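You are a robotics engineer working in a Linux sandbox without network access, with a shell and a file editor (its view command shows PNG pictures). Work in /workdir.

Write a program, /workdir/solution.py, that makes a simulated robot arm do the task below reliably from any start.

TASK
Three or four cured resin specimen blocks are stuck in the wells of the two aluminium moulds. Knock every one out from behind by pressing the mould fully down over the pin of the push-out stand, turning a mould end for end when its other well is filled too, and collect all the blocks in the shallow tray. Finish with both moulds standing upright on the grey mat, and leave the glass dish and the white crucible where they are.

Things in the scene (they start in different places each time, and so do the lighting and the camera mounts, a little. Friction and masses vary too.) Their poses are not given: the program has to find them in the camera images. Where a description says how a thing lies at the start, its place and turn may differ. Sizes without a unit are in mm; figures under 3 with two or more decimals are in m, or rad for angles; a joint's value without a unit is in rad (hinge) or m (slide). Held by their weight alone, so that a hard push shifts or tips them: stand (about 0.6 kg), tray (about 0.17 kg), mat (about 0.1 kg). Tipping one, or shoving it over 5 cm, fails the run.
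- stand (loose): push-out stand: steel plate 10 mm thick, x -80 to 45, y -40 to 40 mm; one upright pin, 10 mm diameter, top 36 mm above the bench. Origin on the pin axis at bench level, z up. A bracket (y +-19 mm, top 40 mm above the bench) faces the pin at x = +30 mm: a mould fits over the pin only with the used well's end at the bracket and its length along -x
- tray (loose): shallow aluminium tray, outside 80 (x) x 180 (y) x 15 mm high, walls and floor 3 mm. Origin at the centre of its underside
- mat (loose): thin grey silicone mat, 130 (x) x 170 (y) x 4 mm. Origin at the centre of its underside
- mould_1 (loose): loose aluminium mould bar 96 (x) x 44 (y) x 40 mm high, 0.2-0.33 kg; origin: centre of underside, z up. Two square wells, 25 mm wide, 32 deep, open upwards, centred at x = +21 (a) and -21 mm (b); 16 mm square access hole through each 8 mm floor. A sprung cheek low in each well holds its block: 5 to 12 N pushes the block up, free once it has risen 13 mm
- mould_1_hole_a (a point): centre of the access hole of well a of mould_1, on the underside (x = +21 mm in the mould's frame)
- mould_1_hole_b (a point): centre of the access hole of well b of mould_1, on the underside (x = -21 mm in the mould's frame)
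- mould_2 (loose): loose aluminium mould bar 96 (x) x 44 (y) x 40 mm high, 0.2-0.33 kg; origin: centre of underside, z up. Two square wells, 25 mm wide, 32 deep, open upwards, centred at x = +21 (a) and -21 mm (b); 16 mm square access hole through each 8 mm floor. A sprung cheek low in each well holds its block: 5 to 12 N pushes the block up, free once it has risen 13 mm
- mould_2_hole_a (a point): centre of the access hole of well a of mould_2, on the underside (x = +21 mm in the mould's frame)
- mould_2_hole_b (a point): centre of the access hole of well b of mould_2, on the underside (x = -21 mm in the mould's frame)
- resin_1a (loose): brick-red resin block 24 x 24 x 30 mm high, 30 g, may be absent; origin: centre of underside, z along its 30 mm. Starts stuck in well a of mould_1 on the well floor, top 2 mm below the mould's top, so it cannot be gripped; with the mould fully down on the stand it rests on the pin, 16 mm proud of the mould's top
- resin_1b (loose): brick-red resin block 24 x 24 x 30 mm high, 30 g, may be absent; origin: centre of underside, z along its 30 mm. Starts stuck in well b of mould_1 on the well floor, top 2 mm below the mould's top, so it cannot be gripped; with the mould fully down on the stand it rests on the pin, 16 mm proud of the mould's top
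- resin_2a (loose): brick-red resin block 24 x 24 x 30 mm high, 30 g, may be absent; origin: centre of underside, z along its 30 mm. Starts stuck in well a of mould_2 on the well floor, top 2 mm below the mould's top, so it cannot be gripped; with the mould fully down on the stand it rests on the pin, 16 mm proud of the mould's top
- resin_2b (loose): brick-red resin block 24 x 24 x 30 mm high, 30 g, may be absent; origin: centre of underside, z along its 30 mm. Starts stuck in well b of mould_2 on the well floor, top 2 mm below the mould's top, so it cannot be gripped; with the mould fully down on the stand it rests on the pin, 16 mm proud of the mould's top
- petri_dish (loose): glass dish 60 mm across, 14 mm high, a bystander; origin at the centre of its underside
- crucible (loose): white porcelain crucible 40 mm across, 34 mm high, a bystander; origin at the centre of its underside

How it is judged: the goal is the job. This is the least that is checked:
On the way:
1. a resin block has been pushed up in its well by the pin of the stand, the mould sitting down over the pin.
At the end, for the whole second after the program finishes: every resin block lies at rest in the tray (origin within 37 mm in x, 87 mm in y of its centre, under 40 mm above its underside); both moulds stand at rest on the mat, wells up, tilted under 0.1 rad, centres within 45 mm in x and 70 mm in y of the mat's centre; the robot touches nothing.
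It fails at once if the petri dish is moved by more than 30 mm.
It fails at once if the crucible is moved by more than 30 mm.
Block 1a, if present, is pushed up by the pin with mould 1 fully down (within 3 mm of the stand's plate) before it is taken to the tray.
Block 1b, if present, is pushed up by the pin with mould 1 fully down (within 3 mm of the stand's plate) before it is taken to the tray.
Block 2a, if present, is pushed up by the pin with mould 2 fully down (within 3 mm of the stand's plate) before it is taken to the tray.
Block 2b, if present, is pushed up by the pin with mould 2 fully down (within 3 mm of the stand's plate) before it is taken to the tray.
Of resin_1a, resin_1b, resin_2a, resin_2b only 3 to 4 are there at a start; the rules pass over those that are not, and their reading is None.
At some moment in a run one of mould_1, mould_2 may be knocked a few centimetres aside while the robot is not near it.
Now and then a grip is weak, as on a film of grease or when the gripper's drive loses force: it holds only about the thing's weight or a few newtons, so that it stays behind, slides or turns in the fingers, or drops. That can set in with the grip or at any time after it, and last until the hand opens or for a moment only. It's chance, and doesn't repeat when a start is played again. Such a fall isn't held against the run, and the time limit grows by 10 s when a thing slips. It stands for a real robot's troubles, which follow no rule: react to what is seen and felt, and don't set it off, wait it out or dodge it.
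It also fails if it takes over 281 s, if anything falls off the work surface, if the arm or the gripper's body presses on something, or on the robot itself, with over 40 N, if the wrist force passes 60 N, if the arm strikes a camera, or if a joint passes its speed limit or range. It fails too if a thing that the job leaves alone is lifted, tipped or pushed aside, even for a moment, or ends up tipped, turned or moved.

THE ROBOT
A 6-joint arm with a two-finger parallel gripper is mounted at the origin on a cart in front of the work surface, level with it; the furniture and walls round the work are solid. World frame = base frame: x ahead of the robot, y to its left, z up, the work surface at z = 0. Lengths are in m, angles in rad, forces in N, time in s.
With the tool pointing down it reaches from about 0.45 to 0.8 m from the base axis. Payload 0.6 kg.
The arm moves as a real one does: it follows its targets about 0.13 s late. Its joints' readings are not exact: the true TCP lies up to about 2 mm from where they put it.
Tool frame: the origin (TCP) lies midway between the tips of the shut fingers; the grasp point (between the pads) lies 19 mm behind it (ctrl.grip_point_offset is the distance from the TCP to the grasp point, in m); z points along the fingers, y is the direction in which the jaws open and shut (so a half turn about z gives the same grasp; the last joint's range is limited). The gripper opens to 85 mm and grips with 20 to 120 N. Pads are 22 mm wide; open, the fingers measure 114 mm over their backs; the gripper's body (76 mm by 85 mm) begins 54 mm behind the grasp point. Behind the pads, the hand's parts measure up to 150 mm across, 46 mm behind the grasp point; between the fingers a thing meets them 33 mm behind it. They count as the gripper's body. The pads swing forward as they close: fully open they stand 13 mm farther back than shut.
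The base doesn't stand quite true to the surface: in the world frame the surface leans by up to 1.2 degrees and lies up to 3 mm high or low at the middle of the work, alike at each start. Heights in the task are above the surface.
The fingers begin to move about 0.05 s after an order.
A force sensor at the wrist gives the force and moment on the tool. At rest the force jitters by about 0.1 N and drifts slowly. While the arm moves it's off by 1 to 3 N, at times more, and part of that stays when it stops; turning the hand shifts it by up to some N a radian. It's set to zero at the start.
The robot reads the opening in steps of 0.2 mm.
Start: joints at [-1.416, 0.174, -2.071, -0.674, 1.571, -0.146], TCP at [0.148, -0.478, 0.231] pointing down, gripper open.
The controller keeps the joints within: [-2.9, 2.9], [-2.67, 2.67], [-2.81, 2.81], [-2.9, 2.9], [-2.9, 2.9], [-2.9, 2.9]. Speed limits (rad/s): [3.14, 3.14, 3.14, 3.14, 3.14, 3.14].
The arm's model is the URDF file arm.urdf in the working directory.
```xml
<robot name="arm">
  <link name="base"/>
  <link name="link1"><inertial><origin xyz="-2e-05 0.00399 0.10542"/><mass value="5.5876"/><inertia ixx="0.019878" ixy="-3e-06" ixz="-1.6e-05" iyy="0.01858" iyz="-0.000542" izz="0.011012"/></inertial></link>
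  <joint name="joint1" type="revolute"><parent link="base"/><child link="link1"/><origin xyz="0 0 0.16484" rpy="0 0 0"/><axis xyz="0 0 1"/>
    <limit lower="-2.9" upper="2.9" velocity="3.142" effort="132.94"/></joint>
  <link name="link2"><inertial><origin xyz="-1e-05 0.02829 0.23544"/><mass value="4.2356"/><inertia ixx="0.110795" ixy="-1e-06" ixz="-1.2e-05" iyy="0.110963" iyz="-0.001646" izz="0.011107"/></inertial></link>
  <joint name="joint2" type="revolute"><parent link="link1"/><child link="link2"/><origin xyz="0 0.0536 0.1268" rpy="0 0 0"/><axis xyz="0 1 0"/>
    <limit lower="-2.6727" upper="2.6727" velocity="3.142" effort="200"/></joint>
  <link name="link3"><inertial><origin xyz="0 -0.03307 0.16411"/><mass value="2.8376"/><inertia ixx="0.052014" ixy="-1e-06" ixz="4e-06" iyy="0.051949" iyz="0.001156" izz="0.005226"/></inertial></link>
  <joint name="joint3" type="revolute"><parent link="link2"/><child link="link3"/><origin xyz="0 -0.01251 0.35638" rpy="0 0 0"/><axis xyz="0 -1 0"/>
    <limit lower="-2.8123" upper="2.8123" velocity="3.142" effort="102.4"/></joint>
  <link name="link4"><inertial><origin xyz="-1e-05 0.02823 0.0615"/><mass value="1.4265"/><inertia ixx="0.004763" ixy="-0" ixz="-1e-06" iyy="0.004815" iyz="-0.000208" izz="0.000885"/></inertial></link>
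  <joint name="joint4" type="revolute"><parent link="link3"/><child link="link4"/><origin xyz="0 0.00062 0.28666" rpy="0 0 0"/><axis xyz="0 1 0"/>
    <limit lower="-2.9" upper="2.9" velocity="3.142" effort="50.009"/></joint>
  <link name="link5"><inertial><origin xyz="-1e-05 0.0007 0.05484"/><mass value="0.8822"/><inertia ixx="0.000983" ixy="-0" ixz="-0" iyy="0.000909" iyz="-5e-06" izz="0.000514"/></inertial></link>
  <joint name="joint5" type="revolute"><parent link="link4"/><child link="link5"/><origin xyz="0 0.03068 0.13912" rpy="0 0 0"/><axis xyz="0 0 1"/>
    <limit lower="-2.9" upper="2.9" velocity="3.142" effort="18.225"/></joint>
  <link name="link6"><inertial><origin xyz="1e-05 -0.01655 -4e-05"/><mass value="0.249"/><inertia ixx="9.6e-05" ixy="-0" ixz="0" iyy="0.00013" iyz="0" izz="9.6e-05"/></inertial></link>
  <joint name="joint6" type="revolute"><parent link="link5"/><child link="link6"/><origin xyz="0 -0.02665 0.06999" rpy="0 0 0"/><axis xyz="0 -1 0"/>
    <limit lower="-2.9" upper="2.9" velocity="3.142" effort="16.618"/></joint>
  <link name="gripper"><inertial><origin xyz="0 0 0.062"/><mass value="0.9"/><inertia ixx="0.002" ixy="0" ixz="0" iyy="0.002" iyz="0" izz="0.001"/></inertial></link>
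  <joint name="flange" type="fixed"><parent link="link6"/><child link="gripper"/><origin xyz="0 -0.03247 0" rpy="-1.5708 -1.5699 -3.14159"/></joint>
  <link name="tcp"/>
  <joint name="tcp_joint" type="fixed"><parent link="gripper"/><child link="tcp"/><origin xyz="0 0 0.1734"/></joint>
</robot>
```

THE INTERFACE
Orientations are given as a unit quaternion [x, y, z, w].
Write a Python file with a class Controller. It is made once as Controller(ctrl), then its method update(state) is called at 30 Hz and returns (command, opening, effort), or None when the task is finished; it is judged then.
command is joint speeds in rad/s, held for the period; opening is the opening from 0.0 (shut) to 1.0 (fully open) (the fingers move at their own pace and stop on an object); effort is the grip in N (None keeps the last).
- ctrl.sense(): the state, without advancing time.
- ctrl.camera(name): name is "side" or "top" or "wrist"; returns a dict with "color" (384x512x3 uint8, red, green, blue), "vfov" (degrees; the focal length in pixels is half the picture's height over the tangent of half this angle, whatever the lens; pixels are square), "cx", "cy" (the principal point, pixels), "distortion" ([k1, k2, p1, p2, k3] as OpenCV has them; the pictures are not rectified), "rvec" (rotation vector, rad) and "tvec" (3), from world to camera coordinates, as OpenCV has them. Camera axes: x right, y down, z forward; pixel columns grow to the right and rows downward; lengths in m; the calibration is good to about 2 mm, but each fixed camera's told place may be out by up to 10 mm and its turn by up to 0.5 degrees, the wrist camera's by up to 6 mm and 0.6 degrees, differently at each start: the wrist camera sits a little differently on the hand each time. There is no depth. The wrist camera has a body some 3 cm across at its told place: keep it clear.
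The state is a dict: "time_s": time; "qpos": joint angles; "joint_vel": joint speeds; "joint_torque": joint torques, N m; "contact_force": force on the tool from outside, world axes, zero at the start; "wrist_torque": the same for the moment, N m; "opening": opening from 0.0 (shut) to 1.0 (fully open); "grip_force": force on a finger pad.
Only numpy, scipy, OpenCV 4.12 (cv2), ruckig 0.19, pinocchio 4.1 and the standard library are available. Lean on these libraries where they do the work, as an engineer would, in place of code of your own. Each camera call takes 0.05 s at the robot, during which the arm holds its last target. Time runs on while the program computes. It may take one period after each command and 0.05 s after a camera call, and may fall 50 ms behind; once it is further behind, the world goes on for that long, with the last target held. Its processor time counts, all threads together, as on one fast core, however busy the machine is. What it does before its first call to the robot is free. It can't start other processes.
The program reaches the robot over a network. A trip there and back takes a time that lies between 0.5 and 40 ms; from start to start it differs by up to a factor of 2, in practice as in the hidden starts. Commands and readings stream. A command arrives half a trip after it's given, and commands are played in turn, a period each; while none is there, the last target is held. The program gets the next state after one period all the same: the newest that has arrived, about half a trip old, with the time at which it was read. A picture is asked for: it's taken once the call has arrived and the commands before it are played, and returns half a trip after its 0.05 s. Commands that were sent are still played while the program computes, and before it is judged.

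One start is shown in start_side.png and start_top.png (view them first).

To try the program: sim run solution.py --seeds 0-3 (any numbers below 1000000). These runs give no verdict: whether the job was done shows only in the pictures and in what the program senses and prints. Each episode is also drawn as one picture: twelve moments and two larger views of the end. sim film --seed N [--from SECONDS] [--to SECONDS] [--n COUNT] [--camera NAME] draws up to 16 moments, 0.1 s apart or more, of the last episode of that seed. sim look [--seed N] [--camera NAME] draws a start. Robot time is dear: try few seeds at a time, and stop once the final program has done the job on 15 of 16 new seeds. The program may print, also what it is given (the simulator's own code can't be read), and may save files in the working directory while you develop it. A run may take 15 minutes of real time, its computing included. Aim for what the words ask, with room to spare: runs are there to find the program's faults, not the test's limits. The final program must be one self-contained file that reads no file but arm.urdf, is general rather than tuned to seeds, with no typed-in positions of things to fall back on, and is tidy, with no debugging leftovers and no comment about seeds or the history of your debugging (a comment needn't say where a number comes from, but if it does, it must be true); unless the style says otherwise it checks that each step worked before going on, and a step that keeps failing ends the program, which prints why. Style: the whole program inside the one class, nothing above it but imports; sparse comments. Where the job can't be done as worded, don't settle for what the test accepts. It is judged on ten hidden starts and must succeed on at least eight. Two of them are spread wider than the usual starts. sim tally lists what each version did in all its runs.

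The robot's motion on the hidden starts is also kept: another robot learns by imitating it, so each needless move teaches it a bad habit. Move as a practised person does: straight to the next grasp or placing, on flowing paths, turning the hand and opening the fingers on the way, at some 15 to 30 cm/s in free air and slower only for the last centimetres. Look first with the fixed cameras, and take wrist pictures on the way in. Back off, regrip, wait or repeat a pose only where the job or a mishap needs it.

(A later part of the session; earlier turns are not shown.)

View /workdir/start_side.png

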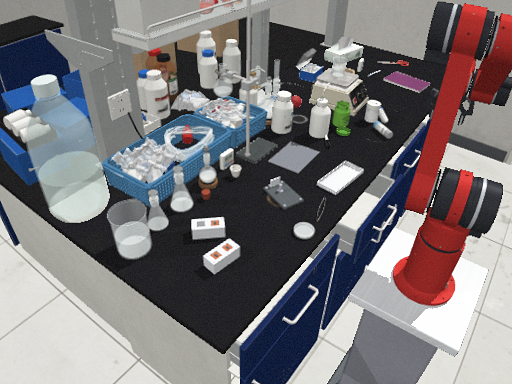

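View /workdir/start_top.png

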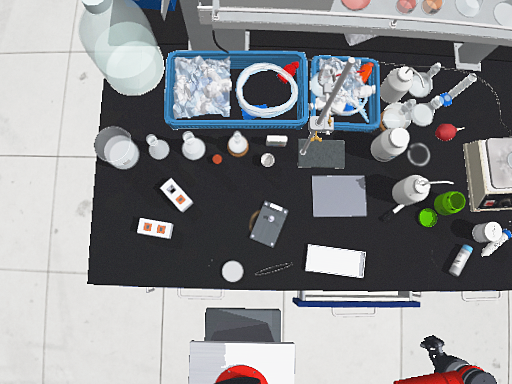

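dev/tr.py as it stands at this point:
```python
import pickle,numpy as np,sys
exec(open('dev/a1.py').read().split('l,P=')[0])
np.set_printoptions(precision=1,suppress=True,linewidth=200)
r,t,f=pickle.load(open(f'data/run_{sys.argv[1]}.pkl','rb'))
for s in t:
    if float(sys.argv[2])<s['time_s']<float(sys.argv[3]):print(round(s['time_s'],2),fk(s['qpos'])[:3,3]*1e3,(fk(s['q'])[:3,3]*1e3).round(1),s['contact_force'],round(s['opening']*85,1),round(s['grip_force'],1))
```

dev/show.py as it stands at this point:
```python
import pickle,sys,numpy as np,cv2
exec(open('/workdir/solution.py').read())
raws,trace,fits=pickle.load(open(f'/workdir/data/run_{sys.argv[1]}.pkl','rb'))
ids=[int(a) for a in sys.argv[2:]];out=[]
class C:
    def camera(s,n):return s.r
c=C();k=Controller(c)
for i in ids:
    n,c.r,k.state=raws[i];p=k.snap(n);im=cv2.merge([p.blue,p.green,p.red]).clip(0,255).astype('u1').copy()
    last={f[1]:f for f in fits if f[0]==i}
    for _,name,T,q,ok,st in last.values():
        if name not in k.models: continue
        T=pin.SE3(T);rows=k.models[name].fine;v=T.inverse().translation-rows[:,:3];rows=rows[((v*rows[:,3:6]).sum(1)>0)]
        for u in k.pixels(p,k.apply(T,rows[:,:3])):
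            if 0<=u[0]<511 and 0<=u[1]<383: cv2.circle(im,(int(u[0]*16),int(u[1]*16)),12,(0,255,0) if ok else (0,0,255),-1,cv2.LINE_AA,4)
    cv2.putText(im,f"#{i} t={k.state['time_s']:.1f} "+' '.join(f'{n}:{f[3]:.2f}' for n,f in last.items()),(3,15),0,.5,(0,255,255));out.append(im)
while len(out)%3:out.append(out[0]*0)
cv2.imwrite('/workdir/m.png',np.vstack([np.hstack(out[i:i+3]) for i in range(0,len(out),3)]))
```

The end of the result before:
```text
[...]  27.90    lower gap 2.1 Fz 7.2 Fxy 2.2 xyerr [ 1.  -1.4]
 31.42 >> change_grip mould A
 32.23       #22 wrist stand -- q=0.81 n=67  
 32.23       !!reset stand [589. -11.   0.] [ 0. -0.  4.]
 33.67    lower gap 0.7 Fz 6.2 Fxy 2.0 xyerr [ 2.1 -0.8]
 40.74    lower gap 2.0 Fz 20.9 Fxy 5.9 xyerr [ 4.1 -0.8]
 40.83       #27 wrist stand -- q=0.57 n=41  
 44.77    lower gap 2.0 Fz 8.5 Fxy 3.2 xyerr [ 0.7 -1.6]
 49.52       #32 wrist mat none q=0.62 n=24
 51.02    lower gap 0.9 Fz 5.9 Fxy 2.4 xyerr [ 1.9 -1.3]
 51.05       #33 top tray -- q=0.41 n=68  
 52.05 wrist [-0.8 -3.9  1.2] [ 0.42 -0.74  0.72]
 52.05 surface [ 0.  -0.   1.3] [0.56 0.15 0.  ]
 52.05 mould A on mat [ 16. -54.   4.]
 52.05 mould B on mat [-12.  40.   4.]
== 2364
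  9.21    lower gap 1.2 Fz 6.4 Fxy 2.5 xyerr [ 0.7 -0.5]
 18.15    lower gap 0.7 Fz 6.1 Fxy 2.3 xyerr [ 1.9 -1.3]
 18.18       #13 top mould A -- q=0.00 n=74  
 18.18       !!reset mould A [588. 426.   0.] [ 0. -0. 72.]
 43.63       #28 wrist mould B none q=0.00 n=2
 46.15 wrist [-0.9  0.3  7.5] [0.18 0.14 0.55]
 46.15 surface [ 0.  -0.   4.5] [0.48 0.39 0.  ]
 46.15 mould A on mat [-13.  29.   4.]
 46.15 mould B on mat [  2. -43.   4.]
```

```bash
cd /workdir; awk '$1>18 && $1<51' data/log_2363.txt; awk '$1>25 && $1<46' data/log_2367.txt;  python dev/tr.py 2363 31.7 32.8; python dev/tr.py 2363 34.9 35.8; python dev/show.py 2363 14 15 16 20 22 29 30 31 34
```

View /workdir/m.png

```text
 18.41    lower gap 0.5 Fz 6.0 Fxy 1.6 xyerr [ 2.1 -0.1]
 18.44       #12 top mould B -- q=0.13 n=74  
 18.44       !!reset mould B [567. 403.   0.] [ 0. -0. 10.]
 18.44       #12 top mould B OK q=1.00 n=74 d=[-0.1 -0.1  0. ] dyaw=-0.0 
 18.44       #12 top tray OK q=0.86 n=68 d=[-0.  -0.2 -0.2] dyaw=0.0 
 18.52 >> pick_mould mould A
 20.69       #13 wrist mould A OK q=1.00 n=66 d=[-0.3  0.8  0.1] dyaw=0.0 
 21.64    lower gap 1.2 Fz 1.7 Fxy 2.1 xyerr [-1.1 -0.7]
 21.91    width 42.7 74.1108512878418
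 22.24 >> press mould A
 22.94       #14 wrist mould A OK q=0.88 n=38 d=[-0.   0.2  0.1] dyaw=0.0 held [-24.7   0.1 -14. ][  -0.     0.1 -180. ]
 23.03       #14 wrist stand OK q=0.91 n=62 d=[-0.5 -0.2 -0.3] dyaw=-0.0 
 23.57       #15 wrist mould A OK q=0.90 n=38 d=[ 0. -0. -0.] dyaw=0.0 held [-25.    0.  -14.2][  -0.     0.1 -180. ]
 23.65       #15 wrist stand OK q=0.71 n=45 d=[-0.1 -0.1  0.1] dyaw=-0.1 
 25.12    lower gap 0.2 Fz 4.3 Fxy 2.1 xyerr [ 1.1 -0.3]
 25.12       #16 wrist mould A OK q=0.86 n=21 d=[ 0.   0.  -0.1] dyaw=-0.0 held [-24.9   0.  -14.3][  -0.1    0.1 -180. ]
 25.20       #16 wrist stand -- q=0.57 n=42  
 25.27       #17 top mould B OK q=1.00 n=74 d=[ 0. -0.  0.] dyaw=0.0 
 25.27       #17 top tray OK q=0.79 n=68 d=[ 0.  -0.2 -0.1] dyaw=-0.0 
 25.35 >> take_block mould A
 26.22    width 23.0 34.68674574047327
 26.48 >> drop_block
 28.68    lower gap 1.5 Fz 1.2 Fxy 1.8 xyerr [-0.5 -0.4]
 28.72       #18 top mould B OK q=1.00 n=74 d=[ 0. -0.  0.] dyaw=0.0 
 28.80 >> pick_mould mould A
 30.57       #19 wrist mould A OK q=0.93 n=74 d=[-3.7  0.6  0.2] dyaw=-0.1 
 31.15       #20 wrist mould A OK q=0.96 n=86 d=[ 0.1  0.4 -0. ] dyaw=-0.0 
 31.91    lower gap 0.8 Fz 1.3 Fxy 1.6 xyerr [-1.3 -0.4]
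 32.17    width 42.7 74.24579501152039
 32.51 >> park mould A
 32.64       !!reset mould A [546.  91.  10.] [   0.    0. -175.]
 32.64 !!MISHAP mould A slipped out of the fingers
 32.64 >> recover
 33.61       #21 wrist stand OK q=1.00 n=77 d=[-0.2  0.  -0. ] dyaw=0.2 
 33.61       #21 wrist mould A OK q=0.98 n=93 d=[-0.3 -0.8  0. ] dyaw=-0.1 
 33.61 >> pick_mould mould A
 33.99       #22 wrist mould A OK q=0.97 n=93 d=[ 0.   0.1 -0. ] dyaw=-0.0 
 34.98    lower gap 1.5 Fz 2.0 Fxy 1.5 xyerr [-0.7 -0.1]
 35.24    width 42.7 73.90864133834839
 35.58 >> park mould A
 35.71       !!reset mould A [545.  90.  10.] [   0.    0. -176.]
 35.71 !!MISHAP mould A slipped out of the fingers
 35.71 >> recover
 36.67       #23 wrist stand OK q=1.00 n=77 d=[-0.1  0.  -0. ] dyaw=0.0 
 36.67       #23 wrist mould A OK q=0.95 n=93 d=[ 0.7 -0.7 -0. ] dyaw=-0.1 
 36.67 >> pick_mould mould A
 37.06       #24 wrist mould A OK q=0.97 n=93 d=[ 0.   0.1 -0. ] dyaw=0.0 
 38.04    lower gap 1.5 Fz 2.3 Fxy 3.5 xyerr [-0.7 -0.1]
 38.31    width 42.7 73.86077284812927
 38.64 >> park mould A
 39.17       #25 wrist mould A OK q=0.89 n=70 d=[0.  0.  0.2] dyaw=0.1 held [ 24.   0. -14.][  -0.    -0.2 -179.9]
 39.26       #25 wrist mat none q=0.00 n=17
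 39.29 >> set_down mould A
 40.79    lower gap 0.2 Fz 5.6 Fxy 2.2 xyerr [ 2.  -0.5]
 40.83       #26 top mould B OK q=1.00 n=74 d=[ 0. -0.  0.] dyaw=-0.0 
 40.83       #26 top tray OK q=0.93 n=68 d=[-0.  -0.2 -0.1] dyaw=0.0 
 40.92 >> pick_mould mould B
 43.15       #27 wrist mould B OK q=0.97 n=89 d=[-0.6 -1.4 -0.4] dyaw=0.6 
 44.43    lower gap 0.1 Fz 1.8 Fxy 2.6 xyerr [-1.1 -1. ]
 44.77    width 42.7 76.50468349456787
 45.10 >> press mould B
 46.43       #28 wrist mould B OK q=0.91 n=56 d=[-0.5 -0.6  0. ] dyaw=0.1 held [  0.4   0.1 -14.5][  -0.     0.4 -179.9]
 46.52       #28 wrist stand none q=0.00 n=11
 47.02       #29 wrist mould B OK q=0.97 n=54 d=[-0.  0. -0.] dyaw=0.0 held [  0.4   0.1 -14.5][  -0.1    0.4 -179.9]
 47.10       #29 wrist stand -- q=1.00 n=46  
 47.10       #29 wrist stand -- q=1.00 n=46  
 47.73    lower gap 29.0 Fz 12.0 Fxy 2.7 xyerr [ 4.2 -0. ]
 47.73       #30 wrist mould B OK q=0.97 n=47 d=[0.1 0.  0. ] dyaw=0.0 held [  0.5   0.1 -14.5][  -0.1    0.8 -179.9]
 47.82       #30 wrist stand OK q=0.97 n=45 d=[-2.4 -0.2  0.2] dyaw=-0.2 
 48.18 !!MISHAP mould B did not go over the pin
 48.18 >> press mould B
 48.22       #31 wrist mould B OK q=0.97 n=54 d=[-0.1  0.   0. ] dyaw=0.0 held [  0.6   0.1 -14.4][  -0.1    0.4 -179.9]
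 48.31       #31 wrist stand OK q=1.00 n=46 d=[-1.2  0.   0. ] dyaw=-0.1 
 48.58       #32 wrist mould B OK q=0.94 n=55 d=[-0.  0. -0.] dyaw=0.0 held [  0.5   0.1 -14.4][  -0.1    0.3 -179.9]
 48.66       #32 wrist stand OK q=1.00 n=47 d=[ 0. -0.  0.] dyaw=0.0 
 50.19    lower gap 0.0 Fz 5.3 Fxy 2.4 xyerr [ 1.1 -0.3]
 50.19       #33 wrist mould B OK q=0.88 n=28 d=[-0.  -0.  -0.1] dyaw=-0.0 held [  0.5   0.1 -14.5][  -0.1    0.2 -179.9]
 50.27       #33 wrist stand OK q=1.00 n=44 d=[-0. -0.  0.] dyaw=0.1 
 50.34       #34 top mould A OK q=0.93 n=74 d=[ 0.5 -0.8  0. ] dyaw=-0.8 
 50.34       #34 top tray OK q=0.79 n=68 d=[-0.  -0.2 -0.1] dyaw=0.0 
 50.42 >> take_block mould B
 25.23    width 23.2 33.296163533032086
 25.50 >> drop_block
 27.90    lower gap 2.1 Fz 7.2 Fxy 2.2 xyerr [ 1.  -1.4]
 27.93       #19 top mould B OK q=1.00 n=74 d=[ 0.1 -0.   0. ] dyaw=0.0 
 28.02 >> pick_mould mould A
 29.72       #20 wrist mould A OK q=0.95 n=74 d=[ 5.9  3.2 -0.1] dyaw=-0.1 
 30.03       #21 wrist mould A OK q=1.00 n=87 d=[ 0.1 -0.3 -0. ] dyaw=-0.0 
 30.82    lower gap 0.2 Fz 1.4 Fxy 1.7 xyerr [-1.1 -0.2]
 31.08    width 42.7 74.27691578865051
 31.42 >> press mould A
 31.42 >> change_grip mould A
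 32.15       #22 wrist mould A OK q=0.93 n=54 d=[-0.2 -0.   0.2] dyaw=-0.1 held [ -1.3  -0.1 -14. ][  0.1  -0.2 179.9]
 32.23       #22 wrist stand -- q=0.81 n=67  
 32.23       !!reset stand [589. -11.   0.] [ 0. -0.  4.]
 32.23       #22 wrist stand OK q=0.95 n=67 d=[ 0.1 -0.1 -0.1] dyaw=-0.0 
 32.27 >> set_down mould A
 33.67    lower gap 0.7 Fz 6.2 Fxy 2.0 xyerr [ 2.1 -0.8]
 33.70       #23 top mould B OK q=1.00 n=74 d=[0. 0. 0.] dyaw=0.0 
 33.70       #23 top tray OK q=1.00 n=68 d=[-0.  -0.1 -0. ] dyaw=-0.0 
 33.79 >> pick_mould mould A
 35.96       #24 wrist mould A OK q=0.96 n=68 d=[0.1 1.4 0.1] dyaw=1.2 
 37.01    lower gap 1.3 Fz 1.2 Fxy 2.1 xyerr [-1.1 -0.3]
 37.27    width 42.7 73.99651408195496
 37.61 >> press mould A
 38.34       #25 wrist mould A OK q=0.95 n=38 d=[-0.1 -0.1  0.2] dyaw=-0.3 held [-24.8   0.  -13.9][ 0.  -0.1 -0.3]
 38.42       #25 wrist stand OK q=0.95 n=63 d=[ 0.3  0.5 -0.2] dyaw=0.1 
 39.02       #26 wrist mould A OK q=0.82 n=38 d=[ 0.1 -0.   0. ] dyaw=-0.0 held [-24.8   0.1 -13.9][-0.  -0.4 -0.2]
 39.11       #26 wrist stand OK q=1.00 n=45 d=[ 0.1  0.3 -0.1] dyaw=0.5 
 40.74    lower gap 2.0 Fz 20.9 Fxy 5.9 xyerr [ 4.1 -0.8]
 40.74       #27 wrist mould A OK q=0.86 n=25 d=[-0.2  0.  -0.9] dyaw=-0.1 held [-25.    0.1 -14.8][-0.1  0.2 -0.4]
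 40.83       #27 wrist stand -- q=0.57 n=41  
 40.89       #28 top mould B OK q=1.00 n=74 d=[0. 0. 0.] dyaw=0.0 
 40.89       #28 top tray OK q=1.00 n=68 d=[-0.  -0.1 -0. ] dyaw=-0.0 
 40.98 >> take_block mould A
 41.84    width 23.0 32.669189003063366
 42.11 >> drop_block
 44.77    lower gap 2.0 Fz 8.5 Fxy 3.2 xyerr [ 0.7 -1.6]
 44.81       #29 top mould B OK q=1.00 n=74 d=[0. 0. 0.] dyaw=0.0 
 44.89 >> pick_mould mould A
31.71 [522.1  87.6  45.8] [521.7  88.   28.4] [ 1.6 -0.7 -0.4] 58.0 0.0
31.74 [521.8  87.6  41.7] [521.7  88.   26.4] [ 1.4 -1.   0.3] 58.0 0.0
31.77 [521.4  87.6  37.5] [521.7  88.   25.4] [ 0.5 -1.2  0.2] 58.0 0.0
31.81 [521.   87.6  33.5] [521.7  88.   25. ] [ 0.6 -2.2 -0.2] 58.0 0.0
31.84 [520.6  87.6  30.1] [521.7  88.   25. ] [ 0.8 -0.3 -0.4] 58.0 0.0
31.88 [520.4  87.5  27.4] [521.7  88.   25. ] [ 0.8 -1.2 -0.6] 58.0 0.0
31.91 [520.3  87.6  25.8] [521.7  88.   25. ] [ 0.4 -1.4 -0.7] 58.0 0.0
31.94 [520.6  87.6  25. ] [521.7  88.   25. ] [ 0.8 -1.5 -0.7] 58.0 0.0
31.98 [521.   87.6  25. ] [521.7  88.   25. ] [ 0.9 -1.4 -0.1] 56.5 0.0
32.01 [521.6  87.7  25.2] [521.7  88.   25. ] [ 1.  -1.4 -0.6] 52.1 0.0
32.04 [522.   87.7  25.5] [521.7  88.   25. ] [ 1.  -1.1 -1. ] 47.3 0.0
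32.08 [522.4  87.9  26. ] [521.7  88.   25. ] [ 1.3 -1.5  2.8] 42.9 60.8
32.11 [522.7  88.   26.1] [521.7  88.   25. ] [ 1.1 -0.3 -1.3] 42.7 73.7
32.14 [522.6  87.9  26. ] [521.7  88.   25. ] [ 0.8 -1.1  1.2] 42.7 74.5
32.17 [522.5  87.9  25.9] [521.7  88.   25. ] [-0.2 -1.3  2.7] 42.7 74.2
32.21 [522.5  87.9  26. ] [521.7  88.   25.5] [-0.  -1.4  0.2] 42.7 74.5
32.24 [522.5  87.9  26. ] [521.7  88.   26.6] [ 0.2 -1.2  1.6] 42.7 74.3
32.27 [522.5  87.9  26. ] [521.7  88.   28.9] [ 0.1 -1.2  1. ] 42.7 74.3
32.31 [522.4  87.9  25.9] [521.7  88.   32.2] [ 0.7 -1.4 -0.4] 43.3 35.8
32.34 [522.2  87.9  25.8] [521.7  88.   36.6] [ 1.1 -1.5 -1.3] 43.5 21.6
32.38 [521.4  87.8  26. ] [521.7  88.   42.1] [ 0.3 -1.8 -3. ] 43.5 17.8
32.41 [520.5  87.7  27.1] [521.7  88.   48.2] [ 0.4 -1.5 -3.2] 43.5 16.8
32.44 [520.1  87.7  29.5] [521.7  88.   54.5] [-0.3 -1.9 -2.9] 43.5 15.4
32.48 [520.1  87.7  33.4] [521.7  88.   60.8] [ 0.1 -1.6 -2.5] 43.5 13.6
32.51 [520.4  87.7  38.4] [521.7  88.   66.6] [ 0.3 -1.  -2.2] 43.5 11.5
32.54 [520.9  87.7  44.2] [521.8  87.7  71.6] [ 0.  -2.4 -1.6] 43.5 9.1
32.58 [521.3  87.7  50.4] [522.1  87.   75.5] [ 0.3 -3.2 -0.9] 43.5 7.2
32.61 [521.8  87.9  56.7] [522.8  85.6  78.3] [-0.3 -1.7  0.5] 40.3 0.0
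32.64 [522.3  87.9  63. ] [523.8  83.5  80. ] [ 0.3 -0.4  0.5] 35.0 0.0
32.67 [522.6  88.   68.5] [525.   80.6  81. ] [ 0.6 -0.4  0.8] 29.8 0.0
32.71 [522.7  87.6  72.9] [526.2  77.3  81.7] [ 0.5 -0.2 -0.1] 28.5 0.0
32.74 [523.2  86.6  76.3] [527.1  73.8  82.3] [-0.  -0.2  0.2] 33.0 0.0
32.77 [523.9  84.9  78.8] [527.6  70.3  83.3] [-0.2 -0.2  0.9] 37.9 0.0
34.91 [520.9  87.5  31.3] [521.   87.6  24.9] [ 0.3 -1.6 -0.1] 58.0 0.0
34.94 [520.6  87.5  28.4] [521.   87.6  24.9] [-0.  -1.  -0.7] 58.0 0.0
34.98 [520.3  87.5  26.4] [521.   87.6  24.9] [ 0.  -1.1 -1.1] 58.0 0.0
35.01 [520.4  87.5  25.4] [521.   87.6  24.9] [ 0.3 -1.1 -0.4] 58.0 0.0
35.04 [520.7  87.5  25.1] [521.   87.6  24.9] [ 0.3 -1.4 -0.3] 56.5 0.0
35.08 [521.2  87.5  25.3] [521.   87.6  24.9] [ 0.2 -1.6 -0.1] 52.1 0.0
35.11 [521.5  87.5  25.5] [521.   87.6  24.9] [ 0.4 -2.  -0.4] 47.3 0.0
35.14 [522.   87.6  26. ] [521.   87.6  24.9] [ 1.  -2.   2.5] 42.9 60.9
35.17 [522.3  87.8  26.2] [521.   87.6  24.9] [ 0.6 -0.5 -1.1] 42.7 73.2
35.21 [522.2  87.6  26. ] [521.   87.6  24.9] [ 0.7 -1.5  1.8] 42.7 74.1
35.24 [522.1  87.6  26. ] [521.   87.6  25. ] [-0.7 -1.5  3.4] 42.7 73.9
35.27 [522.1  87.6  26. ] [521.   87.6  25.4] [ 0.1 -1.5  0.8] 42.7 74.1
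35.31 [522.1  87.6  26. ] [521.   87.6  26.6] [ 0.4 -1.1  1.2] 42.7 73.8
35.34 [522.1  87.5  26. ] [521.   87.6  28.8] [-0.2 -1.3  1.4] 42.7 73.8
35.38 [522.1  87.5  26. ] [521.   87.6  32.1] [ 0.9 -1.4 -0.4] 43.1 53.9
35.41 [521.8  87.5  25.9] [521.   87.6  36.6] [ 0.8 -0.9 -0.2] 43.5 23.2
35.44 [521.1  87.4  26.2] [521.   87.6  42. ] [ 1.8 -1.5 -2.1] 43.5 19.2
35.48 [520.3  87.3  27.3] [521.   87.6  48.1] [ 0.9 -1.1 -2.8] 43.5 17.7
35.51 [519.6  87.3  29.6] [521.   87.6  54.5] [ 1.  -0.6 -3. ] 43.5 16.5
35.54 [519.4  87.2  33.3] [521.   87.6  60.8] [-0.4 -0.5 -2.5] 43.5 14.6
35.58 [519.6  87.2  38.2] [521.   87.6  66.6] [ 1.7 -2.6 -2. ] 43.5 12.3
35.61 [520.   87.2  44. ] [521.2  87.3  71.6] [ 0.3 -2.1 -1.3] 43.5 9.9
35.64 [520.5  87.2  50.2] [521.5  86.6  75.5] [ 0.1 -1.3 -0.5] 43.5 7.1
35.67 [521.1  87.3  56.7] [522.1  85.2  78.4] [ 0.3 -0.3 -0.1] 40.3 0.0
35.71 [521.6  87.4  62.9] [523.2  83.   80.1] [ 0.2 -0.9  1.5] 35.2 0.0
35.74 [521.8  87.2  68.4] [524.4  80.2  81.1] [-0.3 -0.7  1.1] 29.8 0.0
35.77 [522.1  86.6  72.8] [525.6  76.9  81.8] [ 1.  -1.  -0.5] 28.5 0.0
```

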